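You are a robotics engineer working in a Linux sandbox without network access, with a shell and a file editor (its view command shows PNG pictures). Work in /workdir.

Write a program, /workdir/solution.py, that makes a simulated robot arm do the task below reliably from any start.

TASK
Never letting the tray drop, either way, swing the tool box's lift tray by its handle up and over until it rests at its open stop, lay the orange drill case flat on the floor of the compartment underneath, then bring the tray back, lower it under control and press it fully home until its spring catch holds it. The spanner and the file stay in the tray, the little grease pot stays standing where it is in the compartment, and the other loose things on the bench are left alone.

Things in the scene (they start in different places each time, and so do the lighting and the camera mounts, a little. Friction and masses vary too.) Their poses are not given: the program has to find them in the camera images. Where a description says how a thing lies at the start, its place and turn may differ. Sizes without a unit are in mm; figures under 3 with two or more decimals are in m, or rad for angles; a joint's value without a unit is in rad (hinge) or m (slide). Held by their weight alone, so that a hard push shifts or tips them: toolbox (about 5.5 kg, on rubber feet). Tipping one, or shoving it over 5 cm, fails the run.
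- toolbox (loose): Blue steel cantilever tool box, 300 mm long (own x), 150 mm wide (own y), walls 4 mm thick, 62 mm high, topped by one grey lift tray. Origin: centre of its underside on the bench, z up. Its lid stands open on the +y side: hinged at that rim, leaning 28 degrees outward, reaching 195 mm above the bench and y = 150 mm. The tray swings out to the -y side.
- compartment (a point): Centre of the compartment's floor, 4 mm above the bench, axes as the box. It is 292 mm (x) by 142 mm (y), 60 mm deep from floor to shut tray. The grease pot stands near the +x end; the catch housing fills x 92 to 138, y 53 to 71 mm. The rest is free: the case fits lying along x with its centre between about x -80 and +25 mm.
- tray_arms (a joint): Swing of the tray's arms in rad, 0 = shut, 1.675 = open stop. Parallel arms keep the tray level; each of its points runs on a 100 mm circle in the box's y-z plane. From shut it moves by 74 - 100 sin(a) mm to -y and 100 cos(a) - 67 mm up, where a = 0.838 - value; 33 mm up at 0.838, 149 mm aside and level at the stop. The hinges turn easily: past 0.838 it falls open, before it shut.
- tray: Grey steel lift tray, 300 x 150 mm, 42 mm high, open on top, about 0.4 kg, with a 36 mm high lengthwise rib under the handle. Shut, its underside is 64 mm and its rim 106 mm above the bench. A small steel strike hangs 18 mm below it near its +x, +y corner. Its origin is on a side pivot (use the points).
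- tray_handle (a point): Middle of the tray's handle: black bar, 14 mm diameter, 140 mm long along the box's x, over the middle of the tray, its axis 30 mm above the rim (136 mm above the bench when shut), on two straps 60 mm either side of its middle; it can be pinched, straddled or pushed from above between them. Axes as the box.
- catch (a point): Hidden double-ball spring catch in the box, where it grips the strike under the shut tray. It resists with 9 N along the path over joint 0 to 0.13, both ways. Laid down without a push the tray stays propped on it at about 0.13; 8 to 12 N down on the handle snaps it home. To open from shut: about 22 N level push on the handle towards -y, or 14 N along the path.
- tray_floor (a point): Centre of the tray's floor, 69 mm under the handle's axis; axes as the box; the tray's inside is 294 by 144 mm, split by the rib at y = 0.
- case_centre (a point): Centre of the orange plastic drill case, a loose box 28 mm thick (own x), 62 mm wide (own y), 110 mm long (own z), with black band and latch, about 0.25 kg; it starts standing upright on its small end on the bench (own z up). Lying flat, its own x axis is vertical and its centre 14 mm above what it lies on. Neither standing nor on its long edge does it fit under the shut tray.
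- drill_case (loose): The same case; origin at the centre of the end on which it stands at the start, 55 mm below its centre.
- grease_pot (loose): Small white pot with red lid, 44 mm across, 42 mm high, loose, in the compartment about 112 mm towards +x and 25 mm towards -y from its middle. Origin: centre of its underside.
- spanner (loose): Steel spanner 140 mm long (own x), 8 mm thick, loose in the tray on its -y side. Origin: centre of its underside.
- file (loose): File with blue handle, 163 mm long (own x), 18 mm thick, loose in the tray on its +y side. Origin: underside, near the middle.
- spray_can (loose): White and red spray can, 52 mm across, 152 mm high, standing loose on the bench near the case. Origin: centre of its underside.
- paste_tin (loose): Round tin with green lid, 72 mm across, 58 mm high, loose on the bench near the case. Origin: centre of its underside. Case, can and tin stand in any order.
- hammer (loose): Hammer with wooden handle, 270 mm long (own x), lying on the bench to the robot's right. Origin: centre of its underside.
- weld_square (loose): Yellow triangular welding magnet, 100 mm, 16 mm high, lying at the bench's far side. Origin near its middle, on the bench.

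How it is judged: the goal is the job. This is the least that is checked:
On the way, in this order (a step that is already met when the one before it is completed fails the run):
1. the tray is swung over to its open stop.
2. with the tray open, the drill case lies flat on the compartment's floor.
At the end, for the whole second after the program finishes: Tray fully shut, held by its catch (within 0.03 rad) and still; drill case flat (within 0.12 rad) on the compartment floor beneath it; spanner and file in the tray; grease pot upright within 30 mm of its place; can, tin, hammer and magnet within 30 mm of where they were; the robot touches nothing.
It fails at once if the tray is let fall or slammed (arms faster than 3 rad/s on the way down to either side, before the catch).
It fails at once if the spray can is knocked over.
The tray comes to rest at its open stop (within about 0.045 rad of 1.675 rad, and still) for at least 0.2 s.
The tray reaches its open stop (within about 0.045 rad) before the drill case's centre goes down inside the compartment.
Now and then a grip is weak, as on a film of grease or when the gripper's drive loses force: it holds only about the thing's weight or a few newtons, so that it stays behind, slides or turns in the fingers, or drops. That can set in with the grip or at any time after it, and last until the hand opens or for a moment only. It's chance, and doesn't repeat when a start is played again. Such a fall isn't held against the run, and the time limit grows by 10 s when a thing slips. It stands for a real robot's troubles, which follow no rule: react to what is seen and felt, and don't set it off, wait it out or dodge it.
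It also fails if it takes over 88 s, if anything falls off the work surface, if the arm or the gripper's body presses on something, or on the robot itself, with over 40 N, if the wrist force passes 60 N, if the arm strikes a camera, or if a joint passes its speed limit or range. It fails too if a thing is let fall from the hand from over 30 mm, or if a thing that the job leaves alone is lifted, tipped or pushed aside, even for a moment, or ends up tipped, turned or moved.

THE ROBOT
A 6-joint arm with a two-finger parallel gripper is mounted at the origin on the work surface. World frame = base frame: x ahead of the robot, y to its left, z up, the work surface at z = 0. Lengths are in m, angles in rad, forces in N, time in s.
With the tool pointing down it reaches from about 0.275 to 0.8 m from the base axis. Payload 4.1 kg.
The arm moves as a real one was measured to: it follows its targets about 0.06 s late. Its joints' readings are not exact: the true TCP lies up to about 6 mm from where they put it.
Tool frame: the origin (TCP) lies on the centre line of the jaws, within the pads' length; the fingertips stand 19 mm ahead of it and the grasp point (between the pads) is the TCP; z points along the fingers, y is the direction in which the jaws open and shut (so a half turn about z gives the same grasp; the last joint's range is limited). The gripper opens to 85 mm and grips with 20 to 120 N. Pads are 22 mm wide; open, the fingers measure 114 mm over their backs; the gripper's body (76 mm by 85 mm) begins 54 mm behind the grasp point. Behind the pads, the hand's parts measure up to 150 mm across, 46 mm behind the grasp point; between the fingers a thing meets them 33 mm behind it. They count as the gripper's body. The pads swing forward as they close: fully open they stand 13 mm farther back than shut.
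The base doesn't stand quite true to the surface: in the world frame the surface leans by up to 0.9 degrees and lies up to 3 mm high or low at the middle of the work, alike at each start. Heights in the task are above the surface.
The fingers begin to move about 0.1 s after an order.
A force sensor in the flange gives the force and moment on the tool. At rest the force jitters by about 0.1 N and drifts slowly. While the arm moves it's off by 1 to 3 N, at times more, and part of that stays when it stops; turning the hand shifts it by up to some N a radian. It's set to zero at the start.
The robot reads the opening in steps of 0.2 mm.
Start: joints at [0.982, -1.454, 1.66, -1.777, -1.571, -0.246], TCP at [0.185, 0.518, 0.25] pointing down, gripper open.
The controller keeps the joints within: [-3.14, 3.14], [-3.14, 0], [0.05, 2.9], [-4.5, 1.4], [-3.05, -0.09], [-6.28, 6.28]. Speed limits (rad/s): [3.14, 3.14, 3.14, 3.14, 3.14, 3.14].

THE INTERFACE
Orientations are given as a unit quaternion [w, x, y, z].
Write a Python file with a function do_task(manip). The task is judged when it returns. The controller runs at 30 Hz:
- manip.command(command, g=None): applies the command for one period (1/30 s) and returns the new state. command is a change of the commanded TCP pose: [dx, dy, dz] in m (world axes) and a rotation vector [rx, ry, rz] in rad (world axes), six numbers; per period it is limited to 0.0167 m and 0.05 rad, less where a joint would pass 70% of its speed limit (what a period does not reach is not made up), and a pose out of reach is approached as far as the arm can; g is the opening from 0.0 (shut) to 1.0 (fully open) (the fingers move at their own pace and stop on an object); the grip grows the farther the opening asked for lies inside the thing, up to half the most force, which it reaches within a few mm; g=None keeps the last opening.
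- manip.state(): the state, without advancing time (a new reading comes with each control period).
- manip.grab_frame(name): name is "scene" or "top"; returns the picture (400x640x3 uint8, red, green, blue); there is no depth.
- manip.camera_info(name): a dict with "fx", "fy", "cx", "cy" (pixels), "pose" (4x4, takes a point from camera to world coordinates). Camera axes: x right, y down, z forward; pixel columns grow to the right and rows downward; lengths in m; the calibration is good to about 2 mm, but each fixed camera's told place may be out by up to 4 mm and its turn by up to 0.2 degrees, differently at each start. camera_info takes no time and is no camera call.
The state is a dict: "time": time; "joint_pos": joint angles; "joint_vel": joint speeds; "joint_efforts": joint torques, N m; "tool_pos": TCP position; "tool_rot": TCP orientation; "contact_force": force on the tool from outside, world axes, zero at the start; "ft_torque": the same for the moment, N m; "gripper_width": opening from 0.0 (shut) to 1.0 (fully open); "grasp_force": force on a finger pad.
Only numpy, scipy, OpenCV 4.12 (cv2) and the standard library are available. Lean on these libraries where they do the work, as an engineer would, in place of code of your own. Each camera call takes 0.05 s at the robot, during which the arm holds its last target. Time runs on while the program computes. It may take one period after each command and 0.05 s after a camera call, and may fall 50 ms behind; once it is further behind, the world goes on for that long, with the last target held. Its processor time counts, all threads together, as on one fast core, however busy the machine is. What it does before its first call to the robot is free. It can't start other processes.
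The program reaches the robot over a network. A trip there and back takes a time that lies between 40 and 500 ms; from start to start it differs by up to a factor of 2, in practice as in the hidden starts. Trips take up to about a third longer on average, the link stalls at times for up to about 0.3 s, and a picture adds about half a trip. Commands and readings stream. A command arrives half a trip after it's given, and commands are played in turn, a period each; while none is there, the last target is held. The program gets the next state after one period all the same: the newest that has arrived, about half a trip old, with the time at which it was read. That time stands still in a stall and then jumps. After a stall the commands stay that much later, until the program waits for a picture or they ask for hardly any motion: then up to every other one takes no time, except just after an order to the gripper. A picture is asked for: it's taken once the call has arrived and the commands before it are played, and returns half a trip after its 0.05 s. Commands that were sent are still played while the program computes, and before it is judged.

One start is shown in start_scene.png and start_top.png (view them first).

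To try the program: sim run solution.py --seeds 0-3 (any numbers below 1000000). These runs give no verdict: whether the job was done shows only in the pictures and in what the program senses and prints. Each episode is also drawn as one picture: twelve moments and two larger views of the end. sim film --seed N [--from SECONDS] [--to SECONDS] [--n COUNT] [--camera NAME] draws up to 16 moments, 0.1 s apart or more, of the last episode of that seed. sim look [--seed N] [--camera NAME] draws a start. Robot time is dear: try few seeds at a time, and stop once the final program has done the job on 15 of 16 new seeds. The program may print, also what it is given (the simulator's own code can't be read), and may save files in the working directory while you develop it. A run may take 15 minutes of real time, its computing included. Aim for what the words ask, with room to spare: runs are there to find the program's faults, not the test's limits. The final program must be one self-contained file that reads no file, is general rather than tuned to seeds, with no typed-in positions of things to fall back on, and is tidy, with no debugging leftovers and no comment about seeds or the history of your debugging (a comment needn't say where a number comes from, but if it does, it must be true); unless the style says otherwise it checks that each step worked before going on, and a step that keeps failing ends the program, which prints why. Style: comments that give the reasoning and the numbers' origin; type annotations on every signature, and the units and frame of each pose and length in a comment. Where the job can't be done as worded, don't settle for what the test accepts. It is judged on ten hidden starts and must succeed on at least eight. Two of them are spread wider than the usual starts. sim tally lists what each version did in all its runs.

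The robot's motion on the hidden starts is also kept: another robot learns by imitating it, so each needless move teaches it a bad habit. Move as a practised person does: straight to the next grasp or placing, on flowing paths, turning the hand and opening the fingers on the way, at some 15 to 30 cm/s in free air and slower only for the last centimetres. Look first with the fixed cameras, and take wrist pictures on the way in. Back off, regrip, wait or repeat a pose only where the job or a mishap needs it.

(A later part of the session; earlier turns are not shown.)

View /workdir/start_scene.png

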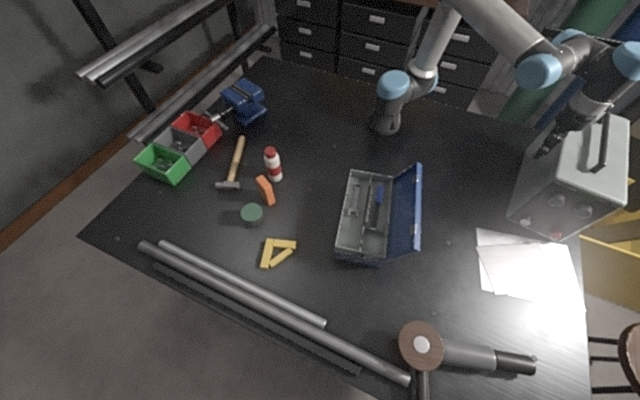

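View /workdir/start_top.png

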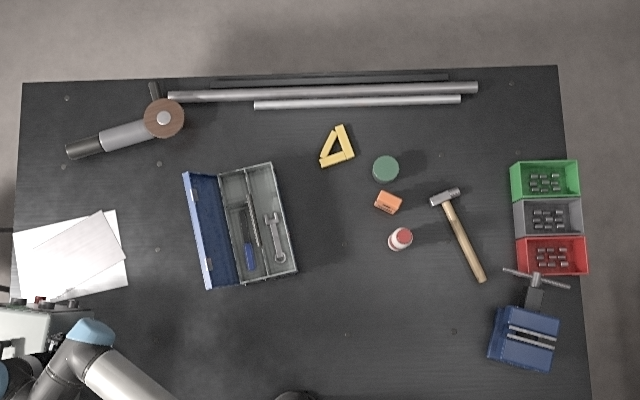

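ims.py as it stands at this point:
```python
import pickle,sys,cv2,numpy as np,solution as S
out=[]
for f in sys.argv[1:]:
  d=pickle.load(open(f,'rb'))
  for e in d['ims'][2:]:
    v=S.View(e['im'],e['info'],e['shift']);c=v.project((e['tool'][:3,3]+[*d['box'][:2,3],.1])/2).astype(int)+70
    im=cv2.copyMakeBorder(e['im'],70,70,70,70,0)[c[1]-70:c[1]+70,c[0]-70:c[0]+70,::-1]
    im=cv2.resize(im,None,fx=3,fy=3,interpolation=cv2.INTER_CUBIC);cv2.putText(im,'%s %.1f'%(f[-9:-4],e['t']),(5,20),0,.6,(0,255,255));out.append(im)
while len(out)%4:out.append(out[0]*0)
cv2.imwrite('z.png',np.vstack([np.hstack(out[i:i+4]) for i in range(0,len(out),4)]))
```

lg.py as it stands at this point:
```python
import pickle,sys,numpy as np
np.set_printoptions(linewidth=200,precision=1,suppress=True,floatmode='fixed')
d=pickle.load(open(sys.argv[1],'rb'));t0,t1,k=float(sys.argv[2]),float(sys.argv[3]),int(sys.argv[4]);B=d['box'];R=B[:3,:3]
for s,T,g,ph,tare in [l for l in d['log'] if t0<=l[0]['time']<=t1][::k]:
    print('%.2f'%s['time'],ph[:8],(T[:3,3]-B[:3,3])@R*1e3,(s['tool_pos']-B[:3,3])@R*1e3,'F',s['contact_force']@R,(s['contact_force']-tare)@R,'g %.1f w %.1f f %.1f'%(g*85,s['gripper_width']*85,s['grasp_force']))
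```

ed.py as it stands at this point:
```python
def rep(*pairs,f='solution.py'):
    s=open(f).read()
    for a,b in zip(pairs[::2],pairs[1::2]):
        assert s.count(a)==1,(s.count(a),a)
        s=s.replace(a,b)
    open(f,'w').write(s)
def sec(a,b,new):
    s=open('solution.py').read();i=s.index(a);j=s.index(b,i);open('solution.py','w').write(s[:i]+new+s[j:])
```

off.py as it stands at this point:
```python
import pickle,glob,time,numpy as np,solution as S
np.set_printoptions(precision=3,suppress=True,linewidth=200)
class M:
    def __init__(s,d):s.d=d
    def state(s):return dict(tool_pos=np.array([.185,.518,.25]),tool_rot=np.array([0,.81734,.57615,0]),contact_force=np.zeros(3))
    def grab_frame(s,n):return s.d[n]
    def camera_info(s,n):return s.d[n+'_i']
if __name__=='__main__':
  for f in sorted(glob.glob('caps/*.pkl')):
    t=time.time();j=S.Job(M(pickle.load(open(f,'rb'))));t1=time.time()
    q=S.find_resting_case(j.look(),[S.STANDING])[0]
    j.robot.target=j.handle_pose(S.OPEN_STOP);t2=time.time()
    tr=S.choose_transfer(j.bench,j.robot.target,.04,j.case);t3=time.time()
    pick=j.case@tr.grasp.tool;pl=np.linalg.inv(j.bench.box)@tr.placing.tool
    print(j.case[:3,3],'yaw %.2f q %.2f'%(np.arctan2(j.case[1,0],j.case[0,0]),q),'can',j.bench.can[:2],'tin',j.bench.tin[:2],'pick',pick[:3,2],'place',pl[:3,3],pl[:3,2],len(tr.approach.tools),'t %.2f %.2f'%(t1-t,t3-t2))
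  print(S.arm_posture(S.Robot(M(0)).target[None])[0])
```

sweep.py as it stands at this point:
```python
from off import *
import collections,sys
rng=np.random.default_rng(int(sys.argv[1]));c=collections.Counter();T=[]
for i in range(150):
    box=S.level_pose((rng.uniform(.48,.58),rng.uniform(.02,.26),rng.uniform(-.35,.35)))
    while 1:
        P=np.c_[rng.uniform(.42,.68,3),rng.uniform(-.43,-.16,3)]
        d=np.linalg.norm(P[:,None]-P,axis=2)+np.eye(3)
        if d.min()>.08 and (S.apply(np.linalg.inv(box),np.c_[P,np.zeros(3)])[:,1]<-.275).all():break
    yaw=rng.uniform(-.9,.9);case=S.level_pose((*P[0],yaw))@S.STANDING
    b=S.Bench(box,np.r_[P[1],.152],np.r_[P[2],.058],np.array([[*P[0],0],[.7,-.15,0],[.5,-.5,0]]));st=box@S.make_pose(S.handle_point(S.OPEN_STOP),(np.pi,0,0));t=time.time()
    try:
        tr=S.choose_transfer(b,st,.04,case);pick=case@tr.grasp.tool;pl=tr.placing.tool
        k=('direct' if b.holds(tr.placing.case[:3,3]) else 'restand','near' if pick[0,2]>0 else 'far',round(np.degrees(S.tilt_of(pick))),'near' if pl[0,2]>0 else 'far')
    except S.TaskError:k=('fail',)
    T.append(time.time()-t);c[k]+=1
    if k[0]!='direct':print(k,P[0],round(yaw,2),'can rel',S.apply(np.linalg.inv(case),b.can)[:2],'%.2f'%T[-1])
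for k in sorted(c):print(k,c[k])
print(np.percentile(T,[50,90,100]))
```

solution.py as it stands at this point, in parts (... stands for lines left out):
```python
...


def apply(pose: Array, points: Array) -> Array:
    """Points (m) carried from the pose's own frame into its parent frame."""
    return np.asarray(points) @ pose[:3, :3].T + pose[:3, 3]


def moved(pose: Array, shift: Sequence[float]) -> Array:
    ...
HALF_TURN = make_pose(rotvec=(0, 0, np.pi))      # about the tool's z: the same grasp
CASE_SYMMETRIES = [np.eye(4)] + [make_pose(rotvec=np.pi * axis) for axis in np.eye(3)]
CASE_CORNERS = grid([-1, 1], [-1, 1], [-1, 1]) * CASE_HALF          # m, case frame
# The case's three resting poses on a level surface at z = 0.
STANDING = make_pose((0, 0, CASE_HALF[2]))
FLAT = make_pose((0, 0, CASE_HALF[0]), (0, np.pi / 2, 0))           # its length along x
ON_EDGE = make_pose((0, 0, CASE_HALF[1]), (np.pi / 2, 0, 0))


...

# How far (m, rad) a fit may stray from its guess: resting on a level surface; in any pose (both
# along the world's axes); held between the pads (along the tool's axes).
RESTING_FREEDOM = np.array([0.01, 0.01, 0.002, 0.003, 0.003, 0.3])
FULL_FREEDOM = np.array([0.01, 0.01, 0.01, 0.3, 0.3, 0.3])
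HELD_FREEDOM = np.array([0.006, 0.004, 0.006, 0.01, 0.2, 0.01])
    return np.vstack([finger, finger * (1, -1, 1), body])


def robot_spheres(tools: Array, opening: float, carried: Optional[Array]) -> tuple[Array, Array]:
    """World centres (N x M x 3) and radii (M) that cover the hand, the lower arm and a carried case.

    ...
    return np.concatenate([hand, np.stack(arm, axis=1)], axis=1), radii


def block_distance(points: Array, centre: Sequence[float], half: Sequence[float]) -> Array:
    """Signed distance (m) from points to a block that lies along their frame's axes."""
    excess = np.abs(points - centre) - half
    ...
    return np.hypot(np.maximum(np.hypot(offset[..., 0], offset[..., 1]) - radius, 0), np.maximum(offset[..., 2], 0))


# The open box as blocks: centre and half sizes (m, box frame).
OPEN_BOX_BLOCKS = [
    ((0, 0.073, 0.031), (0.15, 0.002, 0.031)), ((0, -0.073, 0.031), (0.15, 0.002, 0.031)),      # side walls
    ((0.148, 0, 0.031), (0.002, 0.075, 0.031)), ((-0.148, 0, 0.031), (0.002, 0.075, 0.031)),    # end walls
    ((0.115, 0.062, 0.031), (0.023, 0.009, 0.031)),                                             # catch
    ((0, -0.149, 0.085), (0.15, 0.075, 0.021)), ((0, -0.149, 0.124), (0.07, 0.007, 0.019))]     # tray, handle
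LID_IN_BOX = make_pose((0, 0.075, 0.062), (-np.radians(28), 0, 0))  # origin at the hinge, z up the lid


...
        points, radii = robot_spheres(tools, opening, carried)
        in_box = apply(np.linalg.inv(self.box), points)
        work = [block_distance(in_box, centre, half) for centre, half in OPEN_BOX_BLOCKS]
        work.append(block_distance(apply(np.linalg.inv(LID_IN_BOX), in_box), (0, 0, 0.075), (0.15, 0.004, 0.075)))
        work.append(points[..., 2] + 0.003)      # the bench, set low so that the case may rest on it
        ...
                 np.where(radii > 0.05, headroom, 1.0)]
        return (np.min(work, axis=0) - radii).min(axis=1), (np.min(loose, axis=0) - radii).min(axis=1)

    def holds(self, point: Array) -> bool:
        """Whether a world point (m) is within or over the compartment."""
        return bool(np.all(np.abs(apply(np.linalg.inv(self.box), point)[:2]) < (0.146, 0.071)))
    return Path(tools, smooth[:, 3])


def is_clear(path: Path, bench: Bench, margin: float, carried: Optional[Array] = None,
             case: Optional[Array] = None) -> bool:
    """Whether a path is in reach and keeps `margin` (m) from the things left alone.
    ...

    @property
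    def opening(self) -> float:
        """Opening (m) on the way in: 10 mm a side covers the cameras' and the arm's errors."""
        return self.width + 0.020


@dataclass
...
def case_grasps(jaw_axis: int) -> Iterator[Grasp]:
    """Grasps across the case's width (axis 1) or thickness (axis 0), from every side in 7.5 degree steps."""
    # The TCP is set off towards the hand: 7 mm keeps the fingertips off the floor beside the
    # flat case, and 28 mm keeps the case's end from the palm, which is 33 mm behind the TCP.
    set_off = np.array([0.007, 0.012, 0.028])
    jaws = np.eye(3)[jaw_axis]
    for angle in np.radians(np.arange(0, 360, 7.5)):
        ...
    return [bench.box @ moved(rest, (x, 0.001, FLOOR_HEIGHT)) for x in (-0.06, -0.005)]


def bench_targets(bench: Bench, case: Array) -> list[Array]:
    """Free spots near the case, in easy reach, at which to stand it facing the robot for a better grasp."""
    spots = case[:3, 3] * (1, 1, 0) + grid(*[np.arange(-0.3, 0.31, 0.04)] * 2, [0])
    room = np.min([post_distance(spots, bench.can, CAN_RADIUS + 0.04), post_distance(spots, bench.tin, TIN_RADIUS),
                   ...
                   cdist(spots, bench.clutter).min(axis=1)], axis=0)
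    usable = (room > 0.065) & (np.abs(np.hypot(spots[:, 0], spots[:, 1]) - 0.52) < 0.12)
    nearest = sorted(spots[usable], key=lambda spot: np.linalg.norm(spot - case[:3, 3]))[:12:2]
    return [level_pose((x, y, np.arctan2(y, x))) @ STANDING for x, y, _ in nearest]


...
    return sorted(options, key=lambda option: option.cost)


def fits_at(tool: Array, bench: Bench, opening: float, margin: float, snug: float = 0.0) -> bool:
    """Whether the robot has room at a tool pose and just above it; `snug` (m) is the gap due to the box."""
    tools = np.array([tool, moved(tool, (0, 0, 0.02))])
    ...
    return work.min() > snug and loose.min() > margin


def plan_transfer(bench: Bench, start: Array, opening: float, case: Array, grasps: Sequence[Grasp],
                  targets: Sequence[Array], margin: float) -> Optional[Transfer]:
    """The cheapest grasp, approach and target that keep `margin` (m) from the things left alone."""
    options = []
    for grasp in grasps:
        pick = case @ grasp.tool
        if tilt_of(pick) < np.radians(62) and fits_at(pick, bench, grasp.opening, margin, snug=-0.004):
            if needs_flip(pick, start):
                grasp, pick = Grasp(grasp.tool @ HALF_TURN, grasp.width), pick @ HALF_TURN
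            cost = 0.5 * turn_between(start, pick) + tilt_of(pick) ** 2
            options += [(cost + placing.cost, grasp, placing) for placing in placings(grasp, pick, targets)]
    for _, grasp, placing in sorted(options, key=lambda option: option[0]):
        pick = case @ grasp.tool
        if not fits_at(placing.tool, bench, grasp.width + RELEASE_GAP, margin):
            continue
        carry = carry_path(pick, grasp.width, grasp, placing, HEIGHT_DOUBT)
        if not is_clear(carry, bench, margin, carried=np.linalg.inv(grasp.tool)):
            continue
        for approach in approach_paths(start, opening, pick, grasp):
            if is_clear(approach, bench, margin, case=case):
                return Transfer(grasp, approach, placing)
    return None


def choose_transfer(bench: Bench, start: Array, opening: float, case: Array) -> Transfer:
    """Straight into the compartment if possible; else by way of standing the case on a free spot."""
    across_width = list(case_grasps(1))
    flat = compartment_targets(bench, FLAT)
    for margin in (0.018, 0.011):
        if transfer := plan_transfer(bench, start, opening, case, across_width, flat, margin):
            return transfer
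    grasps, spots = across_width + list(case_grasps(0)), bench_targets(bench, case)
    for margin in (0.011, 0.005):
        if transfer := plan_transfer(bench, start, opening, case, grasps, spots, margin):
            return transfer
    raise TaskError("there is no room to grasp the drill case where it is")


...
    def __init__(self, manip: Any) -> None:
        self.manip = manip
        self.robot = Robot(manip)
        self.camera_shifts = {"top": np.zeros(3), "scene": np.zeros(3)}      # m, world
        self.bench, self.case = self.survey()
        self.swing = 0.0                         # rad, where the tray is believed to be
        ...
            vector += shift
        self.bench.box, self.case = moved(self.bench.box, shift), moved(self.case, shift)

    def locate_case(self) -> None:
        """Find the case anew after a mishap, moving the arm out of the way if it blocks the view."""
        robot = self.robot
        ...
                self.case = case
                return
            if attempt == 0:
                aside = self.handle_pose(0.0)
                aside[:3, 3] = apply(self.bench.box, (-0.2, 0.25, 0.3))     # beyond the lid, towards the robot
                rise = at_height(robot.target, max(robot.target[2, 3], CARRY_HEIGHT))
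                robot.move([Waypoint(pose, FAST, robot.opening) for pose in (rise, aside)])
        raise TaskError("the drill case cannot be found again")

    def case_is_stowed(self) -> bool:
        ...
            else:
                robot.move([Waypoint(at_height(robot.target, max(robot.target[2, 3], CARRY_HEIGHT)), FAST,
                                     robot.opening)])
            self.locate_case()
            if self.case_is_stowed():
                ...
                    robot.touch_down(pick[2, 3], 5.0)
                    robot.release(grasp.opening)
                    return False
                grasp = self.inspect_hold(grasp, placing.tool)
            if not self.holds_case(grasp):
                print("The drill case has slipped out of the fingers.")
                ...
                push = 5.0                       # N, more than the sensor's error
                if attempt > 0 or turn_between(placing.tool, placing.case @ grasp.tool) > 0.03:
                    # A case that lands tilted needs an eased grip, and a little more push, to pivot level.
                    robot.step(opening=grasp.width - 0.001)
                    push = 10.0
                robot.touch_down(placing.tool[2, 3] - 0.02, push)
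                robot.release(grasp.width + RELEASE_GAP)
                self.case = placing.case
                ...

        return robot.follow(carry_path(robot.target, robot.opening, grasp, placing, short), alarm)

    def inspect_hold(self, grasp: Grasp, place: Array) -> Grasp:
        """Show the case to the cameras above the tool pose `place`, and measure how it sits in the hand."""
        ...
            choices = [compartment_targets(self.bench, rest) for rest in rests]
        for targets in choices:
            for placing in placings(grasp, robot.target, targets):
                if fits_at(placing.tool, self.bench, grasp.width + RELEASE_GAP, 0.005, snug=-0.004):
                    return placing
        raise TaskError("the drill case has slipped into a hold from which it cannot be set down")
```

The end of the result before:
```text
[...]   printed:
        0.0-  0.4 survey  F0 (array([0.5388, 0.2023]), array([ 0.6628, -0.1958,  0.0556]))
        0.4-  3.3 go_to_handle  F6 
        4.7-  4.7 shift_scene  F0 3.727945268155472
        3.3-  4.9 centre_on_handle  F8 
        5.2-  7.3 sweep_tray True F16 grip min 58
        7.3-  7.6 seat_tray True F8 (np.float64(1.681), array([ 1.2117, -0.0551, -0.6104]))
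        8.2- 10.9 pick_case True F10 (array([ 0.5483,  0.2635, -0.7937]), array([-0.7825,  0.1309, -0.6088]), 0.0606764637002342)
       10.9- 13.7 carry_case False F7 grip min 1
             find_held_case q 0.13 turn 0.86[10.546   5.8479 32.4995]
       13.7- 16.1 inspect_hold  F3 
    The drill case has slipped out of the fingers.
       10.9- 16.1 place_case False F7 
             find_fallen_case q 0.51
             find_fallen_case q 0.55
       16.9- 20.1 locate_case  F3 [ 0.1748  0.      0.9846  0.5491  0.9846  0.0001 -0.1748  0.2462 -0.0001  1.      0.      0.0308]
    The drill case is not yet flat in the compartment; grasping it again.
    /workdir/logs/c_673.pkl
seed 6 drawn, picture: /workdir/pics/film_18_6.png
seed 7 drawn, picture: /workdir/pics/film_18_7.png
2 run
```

```bash
cd /workdir; python3 ims.py logs/c_*; python3 lg.py logs/c_673.pkl 21.6 23 2;python3 lg.py logs/c_686.pkl 18.4 19.8 2
```

View /workdir/z.png

View /workdir/pics/film_18_7.png

```text
21.61 pick_cas [ 49.7  62.9 213.8] [ 26.3  80.5 223.2] F [ 1.1 -3.3 -2.3] [ 1.0 -0.6 -1.7] g 48.5 w 49.5 f 0.0
21.68 pick_cas [ 61.3  54.2 206.2] [ 40.3  70.0 218.0] F [ 1.4 -3.8  0.4] [ 1.3 -1.0  1.2] g 48.3 w 49.2 f 0.0
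21.74 pick_cas [ 70.0  47.7 196.0] [ 53.4  60.3 211.7] F [ 1.5 -4.1 -1.6] [ 1.2 -1.2 -0.8] g 48.1 w 48.8 f 0.0
21.79 pick_cas [ 75.7  43.4 182.8] [ 61.8  53.9 205.7] F [ 1.9 -4.1 -1.1] [ 1.4 -1.0 -0.2] g 48.0 w 48.5 f 0.0
21.88 pick_cas [ 78.5  41.3 167.0] [ 72.3  46.1 192.2] F [ 1.8 -3.7  0.1] [ 1.1 -0.5  0.8] g 48.0 w 48.3 f 0.0
21.94 pick_cas [ 79.0  40.6 149.5] [ 77.1  42.4 178.1] F [ 0.5 -3.4 -1.5] [-0.4 -0.2 -0.8] g 48.0 w 48.2 f 0.0
21.98 pick_cas [ 77.5  40.5 131.7] [ 78.7  41.2 168.1] F [ 1.3 -2.3 -1.1] [ 0.5  0.9 -0.3] g 48.0 w 48.0 f 0.0
22.02 pick_cas [ 73.9  40.5 114.4] [ 79.3  40.6 157.5] F [ 0.8 -3.3 -0.4] [-0.1 -0.1  0.3] g 48.0 w 48.0 f 0.0
22.02 pick_cas [68.1 40.6 98.4] [ 79.3  40.6 157.5] F [ 0.8 -3.3 -0.4] [-0.1 -0.1  0.3] g 48.0 w 48.0 f 0.0
22.21 pick_cas [61.0 40.6 84.3] [ 75.3  40.3 121.7] F [-0.1 -2.8 -2.5] [-0.8  0.4 -1.4] g 48.0 w 48.0 f 0.0
22.27 pick_cas [53.5 40.7 72.6] [ 75.0  40.6 117.3] F [ 2.1 -3.9  3.0] [ 1.4 -0.8  3.9] g 48.0 w 48.0 f 0.0
22.34 pick_cas [46.9 40.8 63.5] [ 69.0  40.5 100.3] F [ 1.1 -3.1 -1.7] [ 0.2  0.1 -1.1] g 48.0 w 48.0 f 0.0
22.41 pick_cas [41.7 40.8 56.7] [61.7 40.5 85.4] F [ 2.0 -3.1 -1.7] [ 1.1  0.1 -1.0] g 48.0 w 48.0 f 0.0
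18.41 carry_ca [-32.0   1.0 105.7] [-31.8   1.0 156.8] F [ 1.8 -3.5 -2.7] [-0.4  0.6 -0.7] g 54.0 w 60.7 f 67.7
18.48 carry_ca [-32.0   1.0  93.4] [-31.9   1.0 144.4] F [ 1.7 -3.1 -2.8] [-0.4  0.9 -0.7] g 54.0 w 60.7 f 67.7
18.54 carry_ca [-32.0   1.0  82.2] [-32.0   1.0 131.3] F [ 1.2 -3.3 -3.8] [-0.9  0.6 -1.6] g 54.0 w 60.7 f 67.7
18.61 carry_ca [-32.0   1.0  72.4] [-32.0   1.0 118.1] F [ 2.2 -3.3 -3.5] [ 0.2  0.6 -1.1] g 54.0 w 60.7 f 67.7
18.68 carry_ca [-32.0   1.0  64.3] [-32.1   1.0 103.6] F [ 1.8 -4.3 -3.0] [-0.2 -0.5 -0.5] g 54.0 w 60.7 f 67.7
18.74 carry_ca [-32.0   1.0  57.7] [-32.1   1.0  92.9] F [ 1.9 -4.1 -3.4] [-0.2 -0.2 -0.9] g 54.0 w 60.7 f 67.7
18.82 carry_ca [-32.0   1.0  52.6] [-32.2   1.0  80.4] F [ 1.7 -3.3 -3.1] [-0.3  0.6 -0.5] g 54.0 w 60.7 f 67.7
18.88 carry_ca [-32.0   1.0  48.8] [-32.2   1.0  70.8] F [ 0.9 -3.6 -3.9] [-1.1  0.2 -1.1] g 54.0 w 60.7 f 67.7
18.94 carry_ca [-32.0   1.0  46.1] [-32.2   1.0  63.8] F [ 0.7 -3.4 -3.5] [-1.1  0.4 -0.6] g 54.0 w 60.7 f 67.7
18.98 carry_ca [-32.0   1.0  44.5] [-32.2   1.0  59.6] F [ 1.5 -3.8 -3.4] [-0.2 -0.1 -0.4] g 54.0 w 60.7 f 67.7
19.08 carry_ca [-32.0   1.0  43.7] [-32.0   1.0  52.1] F [ 4.3 -3.6 12.8] [ 2.5  0.1 15.1] g 54.0 w 60.7 f 68.8
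19.15 carry_ca [-32.0   1.0  43.4] [-31.7   1.1  48.9] F [ 4.5 -3.5 12.0] [ 2.3  0.3 12.4] g 54.0 w 60.7 f 68.3
19.22 place_ca [-32.0   1.0  43.4] [-31.7   1.1  46.4] F [ 5.1 -3.7 12.0] [ 2.6 -0.0 10.8] g 61.0 w 60.7 f 68.2
19.27 place_ca [-31.7   1.1  46.4] [-31.7   1.1  45.2] F [ 3.6 -4.1  9.0] [ 1.2 -0.5  7.8] g 68.0 w 60.7 f 67.8
19.33 place_ca [-31.7   1.1  46.4] [-31.7   1.0  44.3] F [ 4.8 -3.8 10.0] [ 2.4 -0.2  8.8] g 68.0 w 60.7 f 67.8
19.41 place_ca [-31.7   1.1  46.4] [-31.7   1.0  44.0] F [ 4.8 -4.1 12.7] [ 2.3 -0.4 11.6] g 68.0 w 60.7 f 67.9
19.47 place_ca [-31.7   1.1  46.4] [-31.7   1.1  44.6] F [ 2.0 -3.7  5.6] [-0.5  0.0  4.4] g 68.0 w 60.7 f 67.7
19.54 place_ca [-31.7   1.1  46.4] [-31.6   1.1  46.4] F [ 1.8 -3.8 -2.9] [-0.6 -0.1 -4.0] g 68.0 w 60.8 f 53.7
19.62 place_ca [-31.7   1.1  46.4] [-31.7   1.1  46.5] F [ 1.7 -3.8 -1.5] [-0.7 -0.2 -2.6] g 68.0 w 67.3 f 0.0
19.68 go_to_ha [-31.7   1.1  46.4] [-31.7   1.1  46.4] F [ 1.7 -3.8 -1.3] [-0.0  0.1  0.1] g 68.0 w 68.0 f 0.0
19.74 go_to_ha [-31.7   1.1  47.0] [-31.7   1.1  46.4] F [ 1.4 -3.9 -1.3] [-0.3 -0.1  0.1] g 68.0 w 68.0 f 0.0
```

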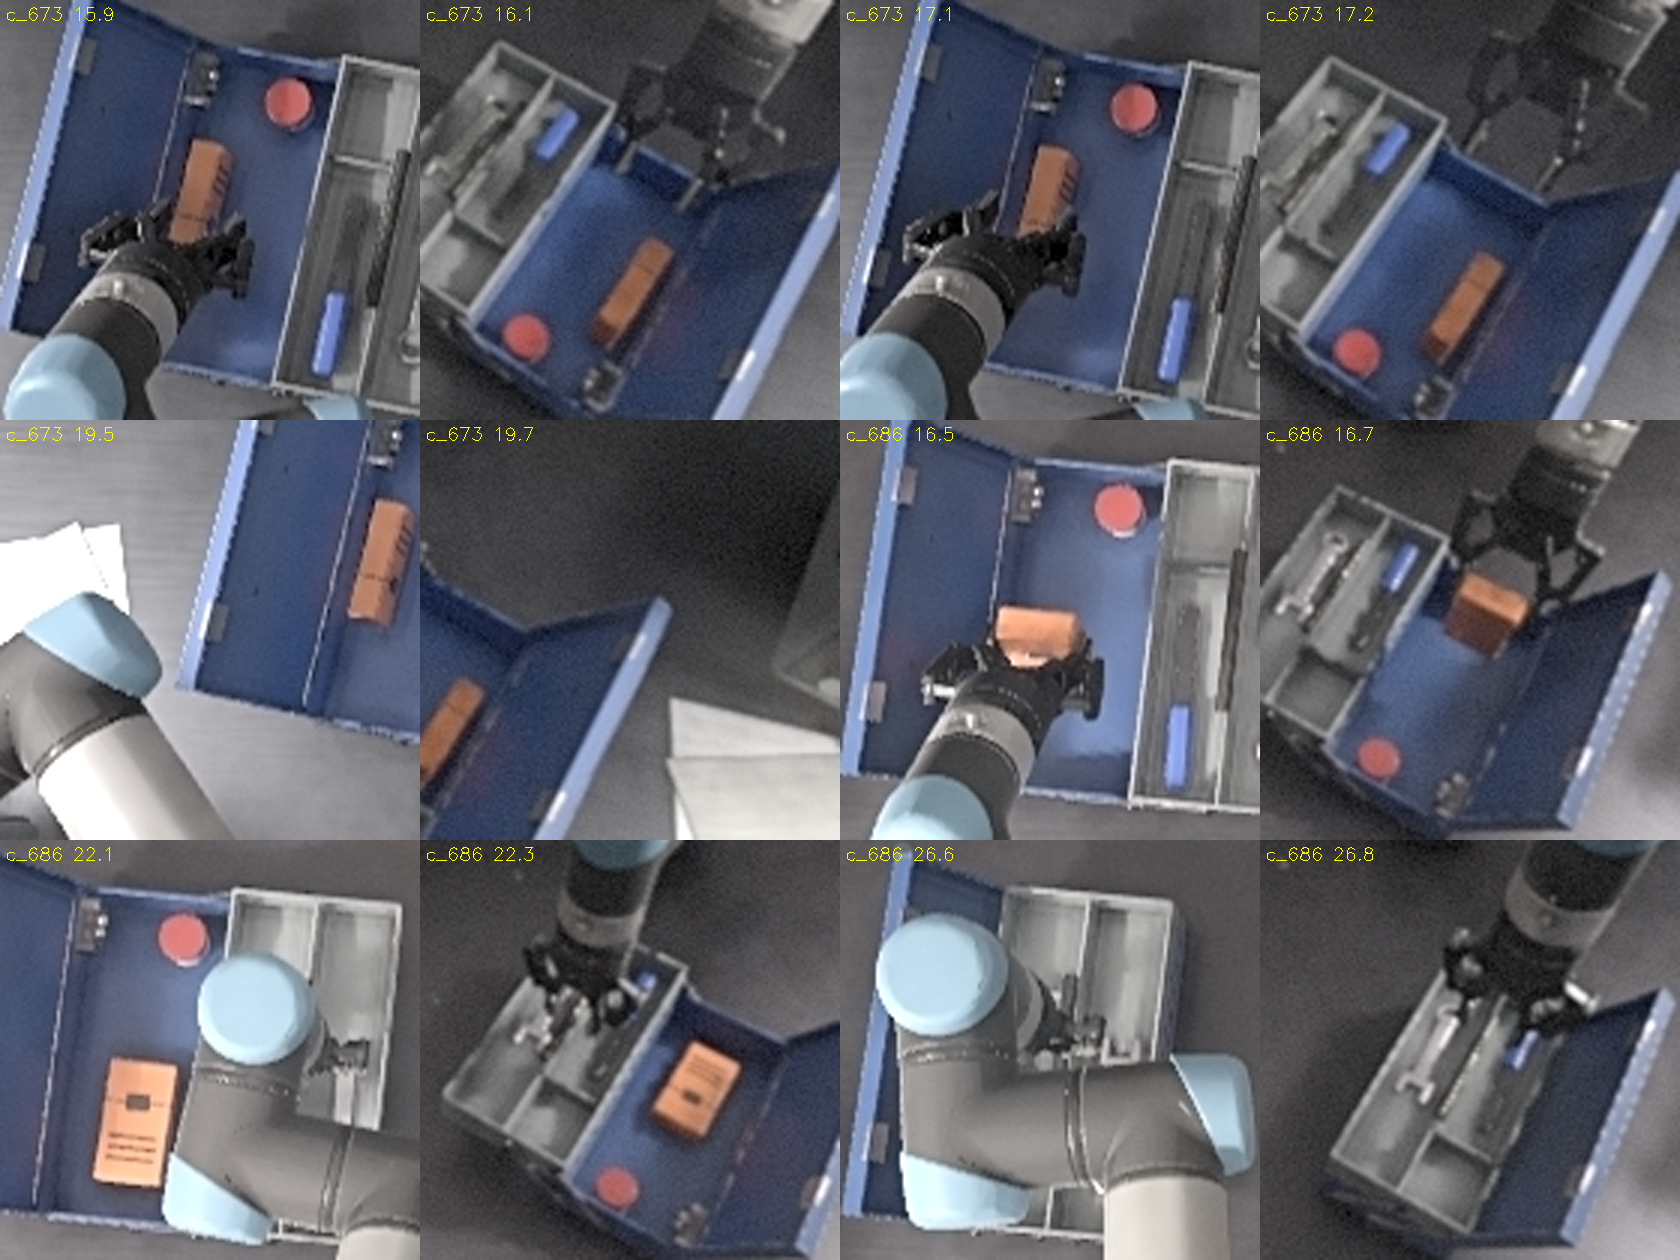

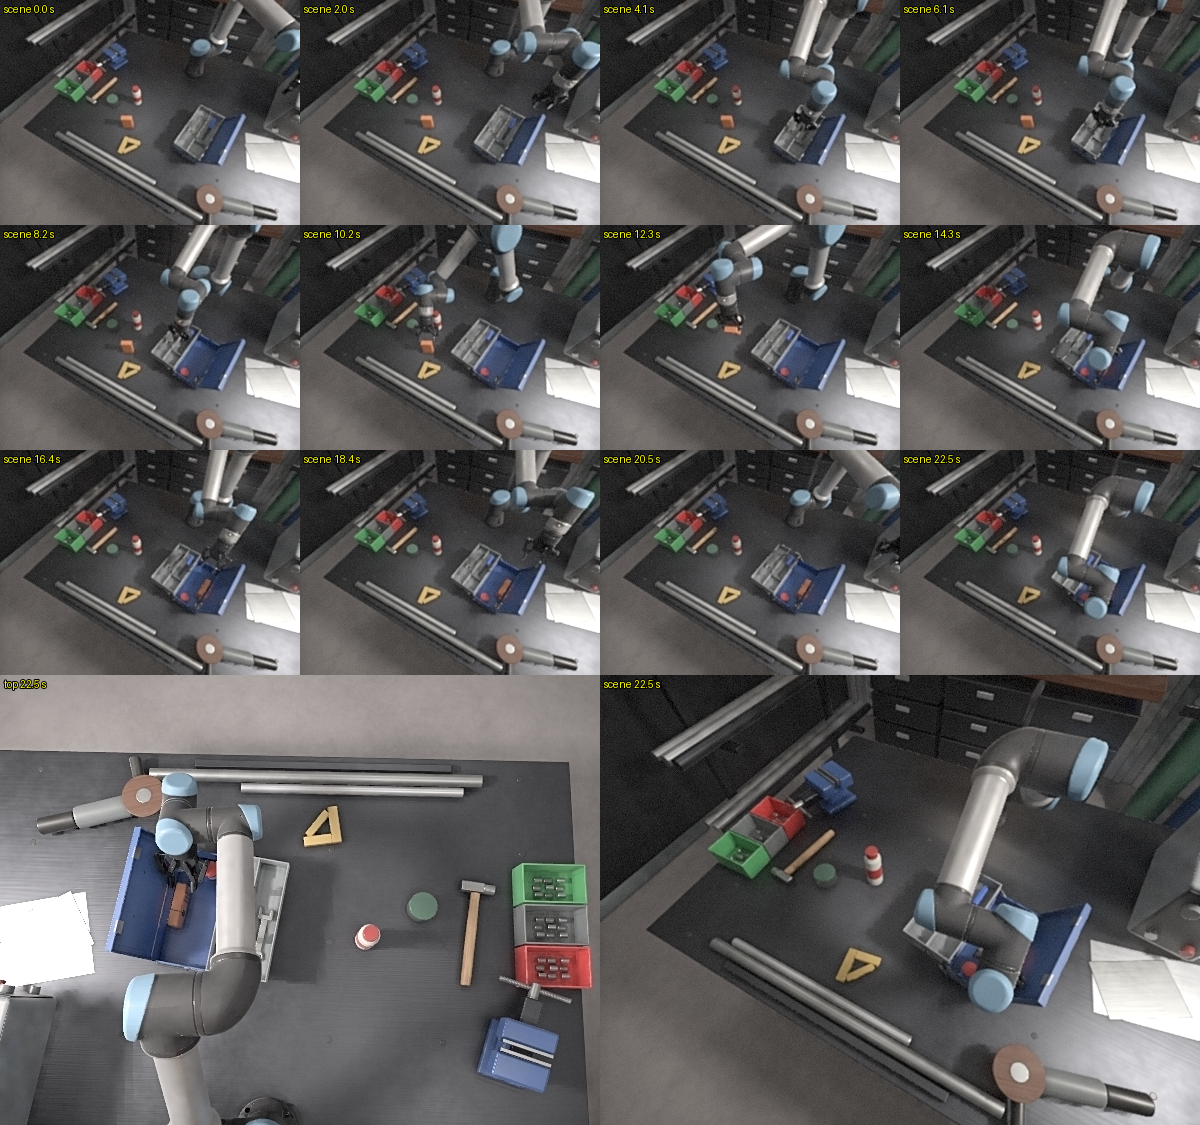

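```bash
cd /workdir; python3 - <<'E'
from ed import *
sec('# The open box as blocks','LID_IN_BOX','''# The open box as blocks: centre and half sizes (m, box frame). Walls are thickened outwards to
# 20 mm so that none can pass unnoticed between two of the hand's points.
OPEN_BOX_BLOCKS = [
    ((0, 0.081, 0.031), (0.15, 0.01, 0.031)), ((0, -0.081, 0.031), (0.15, 0.01, 0.031)),        # side walls
    ((0.156, 0, 0.031), (0.01, 0.075, 0.031)), ((-0.156, 0, 0.031), (0.01, 0.075, 0.031)),      # end walls
    ((0.115, 0.062, 0.031), (0.023, 0.009, 0.031)),                                             # catch
    ((0, -0.149, 0.085), (0.15, 0.075, 0.021)), ((0, -0.149, 0.124), (0.07, 0.007, 0.019))]     # tray, handle
''')
sec('def robot_spheres','def block_distance','''def robot_spheres(tools: Array, opening: float) -> tuple[Array, Array]:
    """World centres (N x M x 3) and radii (M) of spheres that cover the hand and the lower arm."""
    hand, stem = hand_points(opening), grid([0], [0], np.linspace(-0.09, -0.21, 6))
    elbow, wrist1, wrist2, wrist3 = arm_posture(tools)[1].swapaxes(0, 1)
    arm = [wrist3, wrist2, wrist1] + [wrist1 + share * (elbow - wrist1) for share in (0.15, 0.3, 0.45)]
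    radii = np.concatenate([np.zeros(len(hand)), np.full(len(stem), 0.045), np.full(len(arm), 0.068)])
    return np.concatenate([apply(tools, np.vstack([hand, stem])), np.stack(arm, axis=1)], axis=1), radii


''')
rep('''    """Points (m) carried from the pose's own frame into its parent frame."""
    return np.asarray(points) @ pose[:3, :3].T + pose[:3, 3]
''','''    """Points (m) carried from the pose's own frame into its parent frame; N poses give N sets of points."""
    origin = pose[:3, 3] if pose.ndim == 2 else pose[:, None, :3, 3]
    return np.asarray(points) @ pose[..., :3, :3].swapaxes(-1, -2) + origin
''',
'''# The case's three resting''','''CASE_SURFACE = grid([-1, 1], [-1, 0, 1], np.linspace(-1, 1, 5)) * CASE_HALF
# The case's three resting''',
'RESTING_FREEDOM = np.array([0.01, 0.01, 0.002,','RESTING_FREEDOM = np.array([0.01, 0.01, 0.003,')
sec('    def gaps(','    def holds(','''    def gaps(self, points: Array, radii: Array) -> tuple[Array, Array]:
        """Least gap (m) of each of N sets of world spheres to the box and bench, and to the things left alone."""
        in_box = apply(np.linalg.inv(self.box), points)
        solid = [block_distance(in_box, centre, half) for centre, half in OPEN_BOX_BLOCKS]
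        solid.append(block_distance(apply(np.linalg.inv(LID_IN_BOX), in_box), (0, 0.007, 0.075), (0.15, 0.01, 0.075)))
        solid.append(points[..., 2])
        # Away from the box, the wrist also keeps 100 mm up, over things that are not tracked.
        headroom = points[..., 2] - np.where(np.abs(in_box[..., 1]) < 0.25, 0.02, 0.10)
        loose = [post_distance(points, self.can, CAN_RADIUS), post_distance(points, self.tin, TIN_RADIUS),
                 post_distance(in_box, (0.112, -0.025, 0.046), 0.022 + 0.005),      # the pot is "about" there
                 np.where(radii > 0.05, headroom, 1.0)]
        return (np.min(solid, axis=0) - radii).min(axis=1), (np.min(loose, axis=0) - radii).min(axis=1)

    def has_room(self, tools: Array, opening: float, margin: float) -> bool:
        """Whether the robot reaches N tool poses, `margin` (m) from the things left alone and clear of the box."""
        if not within_reach(tools):
            return False
        solid, loose = self.gaps(*robot_spheres(tools, opening))
        return solid.min() > 0.002 and loose.min() > margin     # the box has been located by touch

''')
sec('def is_clear','# =====','''def is_clear(path: Path, bench: Bench, margin: float, case: Array, carried: bool) -> bool:
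    """Whether the robot and the case get along a path, `margin` (m) from the things left alone.

    `case` is the case's pose: in the tool frame if it is `carried`, else in the world.
    """
    tools = path.tools[::-3]
    if not within_reach(tools):
        return False
    # Near its ends the hand works at the box and the case; in between it keeps its distance.
    from_ends = np.linalg.norm(tools[:, None, :3, 3] - path.tools[[0, -1], :3, 3], axis=2).min(axis=1)
    due = np.interp(from_ends, [0.07, 0.12], [0.001, 0.008])
    points, radii = robot_spheres(tools, path.openings[-1])
    solid, loose = bench.gaps(points, radii)
    if carried:
        case_gap, case_loose = bench.gaps(apply(tools @ case, CASE_SURFACE), np.zeros(len(CASE_SURFACE)))
        loose = np.minimum(loose, case_loose)
    else:
        case_gap = (block_distance(apply(np.linalg.inv(case), points), (0, 0, 0), CASE_HALF) - radii).min(axis=1)
        solid[from_ends < 0.03] = np.inf         # the start is where the hand is; the grasp is checked apart
    return bool(loose.min() > margin and np.all(solid > due) and np.all((case_gap > due) | (from_ends < 0.04)))


''')
sec('def fits_at','def plan_transfer','')
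rep('fits_at(pick, bench, grasp.opening, margin, snug=-0.004):','bench.has_room(way_in, grasp.opening, margin):',
'''        pick = case @ grasp.tool
        if tilt_of(pick) <''','''        pick = case @ grasp.tool
        way_in = np.array([pick @ make_pose((0, 0, ahead)) for ahead in (0.003, -0.008, -0.019, -0.03)])
        if tilt_of(pick) <''',
'not fits_at(placing.tool, bench, grasp.width + RELEASE_GAP, margin)','not bench.has_room(placing.tool[None], grasp.width + RELEASE_GAP, margin)',
'is_clear(carry, bench, margin, carried=np.linalg.inv(grasp.tool))','is_clear(carry, bench, margin, np.linalg.inv(grasp.tool), carried=True)',
'is_clear(approach, bench, margin, case=case)','is_clear(approach, bench, margin, case, carried=False)',
'fits_at(placing.tool, self.bench, grasp.width + RELEASE_GAP, 0.005, snug=-0.004)','self.bench.has_room(placing.tool[None], grasp.width + RELEASE_GAP, 0.005)',
'''                    robot.step(opening=grasp.width - 0.001)
''','''                    robot.step(opening=grasp.width - 0.001)
                    robot.wait(lambda: robot.state["grasp_force"] < FIRM_GRIP, 0.5)
''',
'''                aside = self.handle_pose(0.0)
                aside[:3, 3] = apply(self.bench.box, (-0.2, 0.25, 0.3))     # beyond the lid, towards the robot
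                rise = at_height(robot.target, max(robot.target[2, 3], CARRY_HEIGHT))
                robot.move([Waypoint(pose, FAST, robot.opening) for pose in (rise, aside)])
''','''                aside = self.home @ HALF_TURN if needs_flip(self.home, robot.target) else self.home
                rise = at_height(robot.target, max(robot.target[2, 3], CARRY_HEIGHT))
                robot.move([Waypoint(pose, FAST, robot.opening) for pose in (rise, aside)])
''',
'''        self.camera_shifts = {''','''        self.home = self.robot.target            # the start pose, out of both cameras' way
        self.camera_shifts = {''',
'''    """Straight into the compartment if possible; else by way of standing the case on a free spot."""''',
'''    """Straight into the compartment if possible; else by way of a free spot where it can be regrasped."""''',
'''    for margin in (0.011, 0.005):
        if transfer := plan_transfer(bench, start, opening, case, grasps, spots, margin):
            return transfer
''','''    # A case on its long edge that can only be pinched from straight above must first get out as it lies.
    for rest, margin in itertools.product((STANDING, ON_EDGE), (0.011, 0.005)):
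        if transfer := plan_transfer(bench, start, opening, case, grasps, [spot @ rest for spot in spots], margin):
            return transfer
''',
'[level_pose((x, y, np.arctan2(y, x))) @ STANDING for x, y, _ in nearest]','[level_pose((x, y, np.arctan2(y, x))) for x, y, _ in nearest]',
'def bench_targets(','def free_spots(','bench_targets(bench, case)','free_spots(bench, case)',
'"""Free spots near the case, in easy reach, at which to stand it facing the robot for a better grasp."""','"""Level poses on bare bench near the case, in easy reach, with x pointing away from the robot."""',
'ON_EDGE = make_pose((0, 0, CASE_HALF[1]), (np.pi / 2, 0, 0))','ON_EDGE = make_pose((0, 0, CASE_HALF[1]), np.full(3, 2 * np.pi / 3 / np.sqrt(3)))      # likewise',
'''        return self.width + 0.020
''','''        return self.width + (0.020 if self.width > 0.04 else 0.014)
''',
'"""Opening (m) on the way in: 10 mm a side covers the cameras\' and the arm\'s errors."""','"""Opening (m) on the way in: 10 mm a side covers all errors; a pinch, used in tight places, has 7."""',
'set_off = np.array([0.007, 0.012, 0.028])','set_off = np.array([0.007, 0.022, 0.028])',
'''# flat case, and 28 mm keeps the case's end from the palm, which is 33 mm behind the TCP.''','''# flat case, 22 mm keeps the fingers above the compartment's walls beside a case on its edge,
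    # and 28 mm keeps the case's end from the palm, which is 33 mm behind the TCP.''')
E
cat > vis.py <<'E'
import pickle,sys,cv2,time,numpy as np,solution as S
from off import *
print(S.ON_EDGE)
out=[]
for f in sys.argv[1:]:
  d=pickle.load(open(f,'rb'));I=d['ims'];b=S.Bench(d['box'],d['can'],d['tin'],np.argwhere(np.ones((1,1,1)))*1.)
  for a,c in zip(I[::2],I[1::2]):
    ph=a['phase'][-1:];V=[S.View(e['im'],e['info'],e['shift']) for e in(a,c)];t=time.time()
    if ph==['survey']:
        b.clutter=V[0].on_plane(np.argwhere(V[0].coloured((0,179),70)[::4,::4])[:,::-1]*4.,0.);continue
    if ph==['locate_case']:
        q,p=S.find_fallen_case(V);t=time.time()-t
        try:tr=S.choose_transfer(b,a['tool'],.054,p);print('plan',tr.grasp.width,(p@tr.grasp.tool)[:3,2],tr.placing.case[:3].ravel())
        except S.TaskError as e:print(e)
    elif ph==['inspect_hold']:
        g=[g for g in S.case_grasps(1)][6];q,p=max((S.find_held_case(V,a['tool'],a['tool']@h@np.linalg.inv(g.tool)) for h in(np.eye(4),S.HALF_TURN)),key=lambda x:x[0]);t=time.time()-t
    else:continue
    print(f,ph,'q %.2f t %.2f'%(q,t),(np.linalg.inv(b.box)@p)[:3].ravel())
    for v,e in zip(V,(a,c)):
        c0=v.project(p[:3,3]).astype(int);im=cv2.resize(cv2.copyMakeBorder(e['im'],50,50,50,50,0)[c0[1]:c0[1]+100,c0[0]:c0[0]+100,::-1],None,fx=4,fy=4,interpolation=cv2.INTER_CUBIC)
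        cv2.polylines(im,[cv2.convexHull(((v.project(S.apply(p,S.CASE_CORNERS))-c0+50.5)*4-.5).round().astype(np.int32))],True,(255,255,0));out.append(im)
while len(out)%4:out.append(out[0]*0)
cv2.imwrite('z.png',np.vstack([np.hstack(out[i:i+4]) for i in range(0,len(out),4)]))
E
export OMP_NUM_THREADS=1; python3 vis.py logs/c_*; python3 off.py; python3 sweep.py 1
```

View /workdir/z.png

```text
[[ 0.    -0.     1.     0.   ]
 [ 1.     0.    -0.     0.   ]
 [-0.     1.     0.     0.031]
 [ 0.     0.     0.     1.   ]]
logs/c_673.pkl ['inspect_hold'] q 0.17 t 0.21 [ 0.679  0.056  0.732  0.001 -0.024 -0.995  0.098 -0.001  0.734 -0.084 -0.674  0.142]
there is no room to grasp the drill case where it is
logs/c_673.pkl ['locate_case'] q 0.51 t 1.18 [-0.015  0.    -1.     0.002 -1.     0.     0.015  0.041  0.     1.     0.     0.032]
there is no room to grasp the drill case where it is
logs/c_673.pkl ['locate_case'] q 0.54 t 1.00 [ 0.009 -0.     1.     0.003  1.     0.    -0.009  0.041 -0.     1.     0.     0.031]
logs/c_686.pkl ['inspect_hold'] q 0.47 t 0.20 [ 0.863  0.    -0.506 -0.045  0.    -1.     0.     0.001 -0.506 -0.    -0.863  0.165]
[ 0.528 -0.258  0.056] yaw 2.95 q 0.91 can [ 0.655 -0.282] tin [ 0.547 -0.369] pick [ 0.695 -0.132 -0.706] place [-0.032  0.001  0.025] [-0.707 -0.    -0.707] 68 t 0.19 0.05
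[ 0.523 -0.27   0.056] yaw 0.06 q 0.81 can [ 0.629 -0.225] tin [ 0.425 -0.229] pick [ 0.607  0.039 -0.793] place [-0.032  0.001  0.025] [-0.793 -0.    -0.609] 57 t 0.24 0.10
[ 0.596 -0.236  0.054] yaw 2.57 q 0.86 can [ 0.457 -0.215] tin [ 0.521 -0.371] pick [-0.511  0.332 -0.793] place [-0.032  0.001  0.025] [-0.793  0.    -0.609] 78 t 0.23 0.13
[ 0.439 -0.165  0.055] yaw -0.10 q 0.89 can [ 0.603 -0.267] tin [ 0.505 -0.349] pick [-0.789  0.079 -0.609] place [-0.033  0.001  0.025] [ 0.609 -0.    -0.793] 63 t 0.16 0.05
[ 0.603 -0.333  0.054] yaw -0.15 q 0.85 can [ 0.526 -0.308] tin [ 0.445 -0.24 ] pick [ 0. -0. -1.] place [-0.128 -0.382  0.083] [ 0. -0. -1.] 71 t 0.14 0.16
[ 0.496 -0.47   0.051] yaw 2.69 q 0.86 can [ 0.658 -0.245] tin [ 0.484 -0.27 ] pick [ 0.639 -0.312 -0.703] place [-0.032  0.001  0.025] [-0.707 -0.    -0.707] 97 t 0.16 0.06
[ 0.663 -0.196  0.055] yaw 0.45 q 0.93 can [ 0.475 -0.24 ] tin [ 0.559 -0.384] pick [ 0.549  0.262 -0.794] place [-0.032  0.001  0.025] [-0.793  0.    -0.609] 70 t 0.17 0.15
[ 0.52  -0.179  0.055] yaw -0.12 q 0.88 can [ 0.604 -0.239] tin [ 0.591 -0.346] pick [ 0.702 -0.087 -0.707] place [-0.032  0.001  0.025] [-0.707 -0.    -0.707] 67 t 0.20 0.04
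[[ 0.982 -1.453  1.66  -1.778 -1.571 -0.246]]
('restand', 'near', 0, 'far') [ 0.67  -0.394] 0.67 can rel [0.    0.088] 0.11
('restand', 'far', 8, 'far') [ 0.637 -0.288] -0.53 can rel [-0.073 -0.037] 0.14
('restand', 'near', 0, 'near') [ 0.621 -0.39 ] -0.41 can rel [-0.093  0.17 ] 0.16
('restand', 'near', 0, 'near') [ 0.598 -0.369] -0.61 can rel [-0.052  0.087] 0.14
('restand', 'near', 0, 'near') [ 0.662 -0.317] -0.17 can rel [-0.217  0.076] 0.16
('restand', 'near', 0, 'far') [ 0.56  -0.407] 0.18 can rel [-0.014  0.08 ] 0.12
('restand', 'far', 0, 'far') [ 0.659 -0.245] -0.89 can rel [-0.162 -0.169] 0.16
('restand', 'near', 0, 'near') [ 0.488 -0.332] -0.68 can rel [0.084 0.005] 0.14
('restand', 'near', 0, 'near') [ 0.622 -0.422] -0.66 can rel [-0.231  0.001] 0.14
('restand', 'near', 0, 'near') [ 0.462 -0.418] -0.57 can rel [-0.03   0.218] 0.13
('restand', 'near', 15, 'near') [ 0.565 -0.231] 0.4 can rel [-0.155 -0.   ] 0.16
('restand', 'far', 0, 'far') [ 0.58  -0.351] -0.75 can rel [-0.053 -0.077] 0.19
('restand', 'near', 0, 'near') [ 0.651 -0.32 ] -0.55 can rel [-0.096  0.009] 0.15
('restand', 'near', 0, 'near') [ 0.621 -0.286] -0.37 can rel [-0.079  0.093] 0.16
('restand', 'near', 0, 'near') [ 0.621 -0.403] -0.55 can rel [-0.041  0.101] 0.19
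('restand', 'near', 0, 'near') [ 0.665 -0.345] 0.15 can rel [-0.09   0.075] 0.15
('restand', 'near', 0, 'near') [ 0.679 -0.404] -0.75 can rel [-0.263 -0.03 ] 0.17
('restand', 'far', 15, 'far') [ 0.644 -0.419] 0.13 can rel [-0.044  0.076] 0.10
('direct', 'far', 37, 'far') 1
('direct', 'far', 38, 'far') 4
('direct', 'far', 45, 'far') 5
('direct', 'far', 45, 'near') 18
('direct', 'far', 52, 'near') 5
('direct', 'far', 60, 'near') 5
('direct', 'near', 38, 'far') 12
('direct', 'near', 45, 'far') 81
('direct', 'near', 52, 'far') 1
('restand', 'far', 0, 'far') 2
('restand', 'far', 8, 'far') 1
('restand', 'far', 15, 'far') 1
('restand', 'near', 0, 'far') 2
('restand', 'near', 0, 'near') 11
('restand', 'near', 15, 'near') 1
[0.053 0.135 0.193]
```

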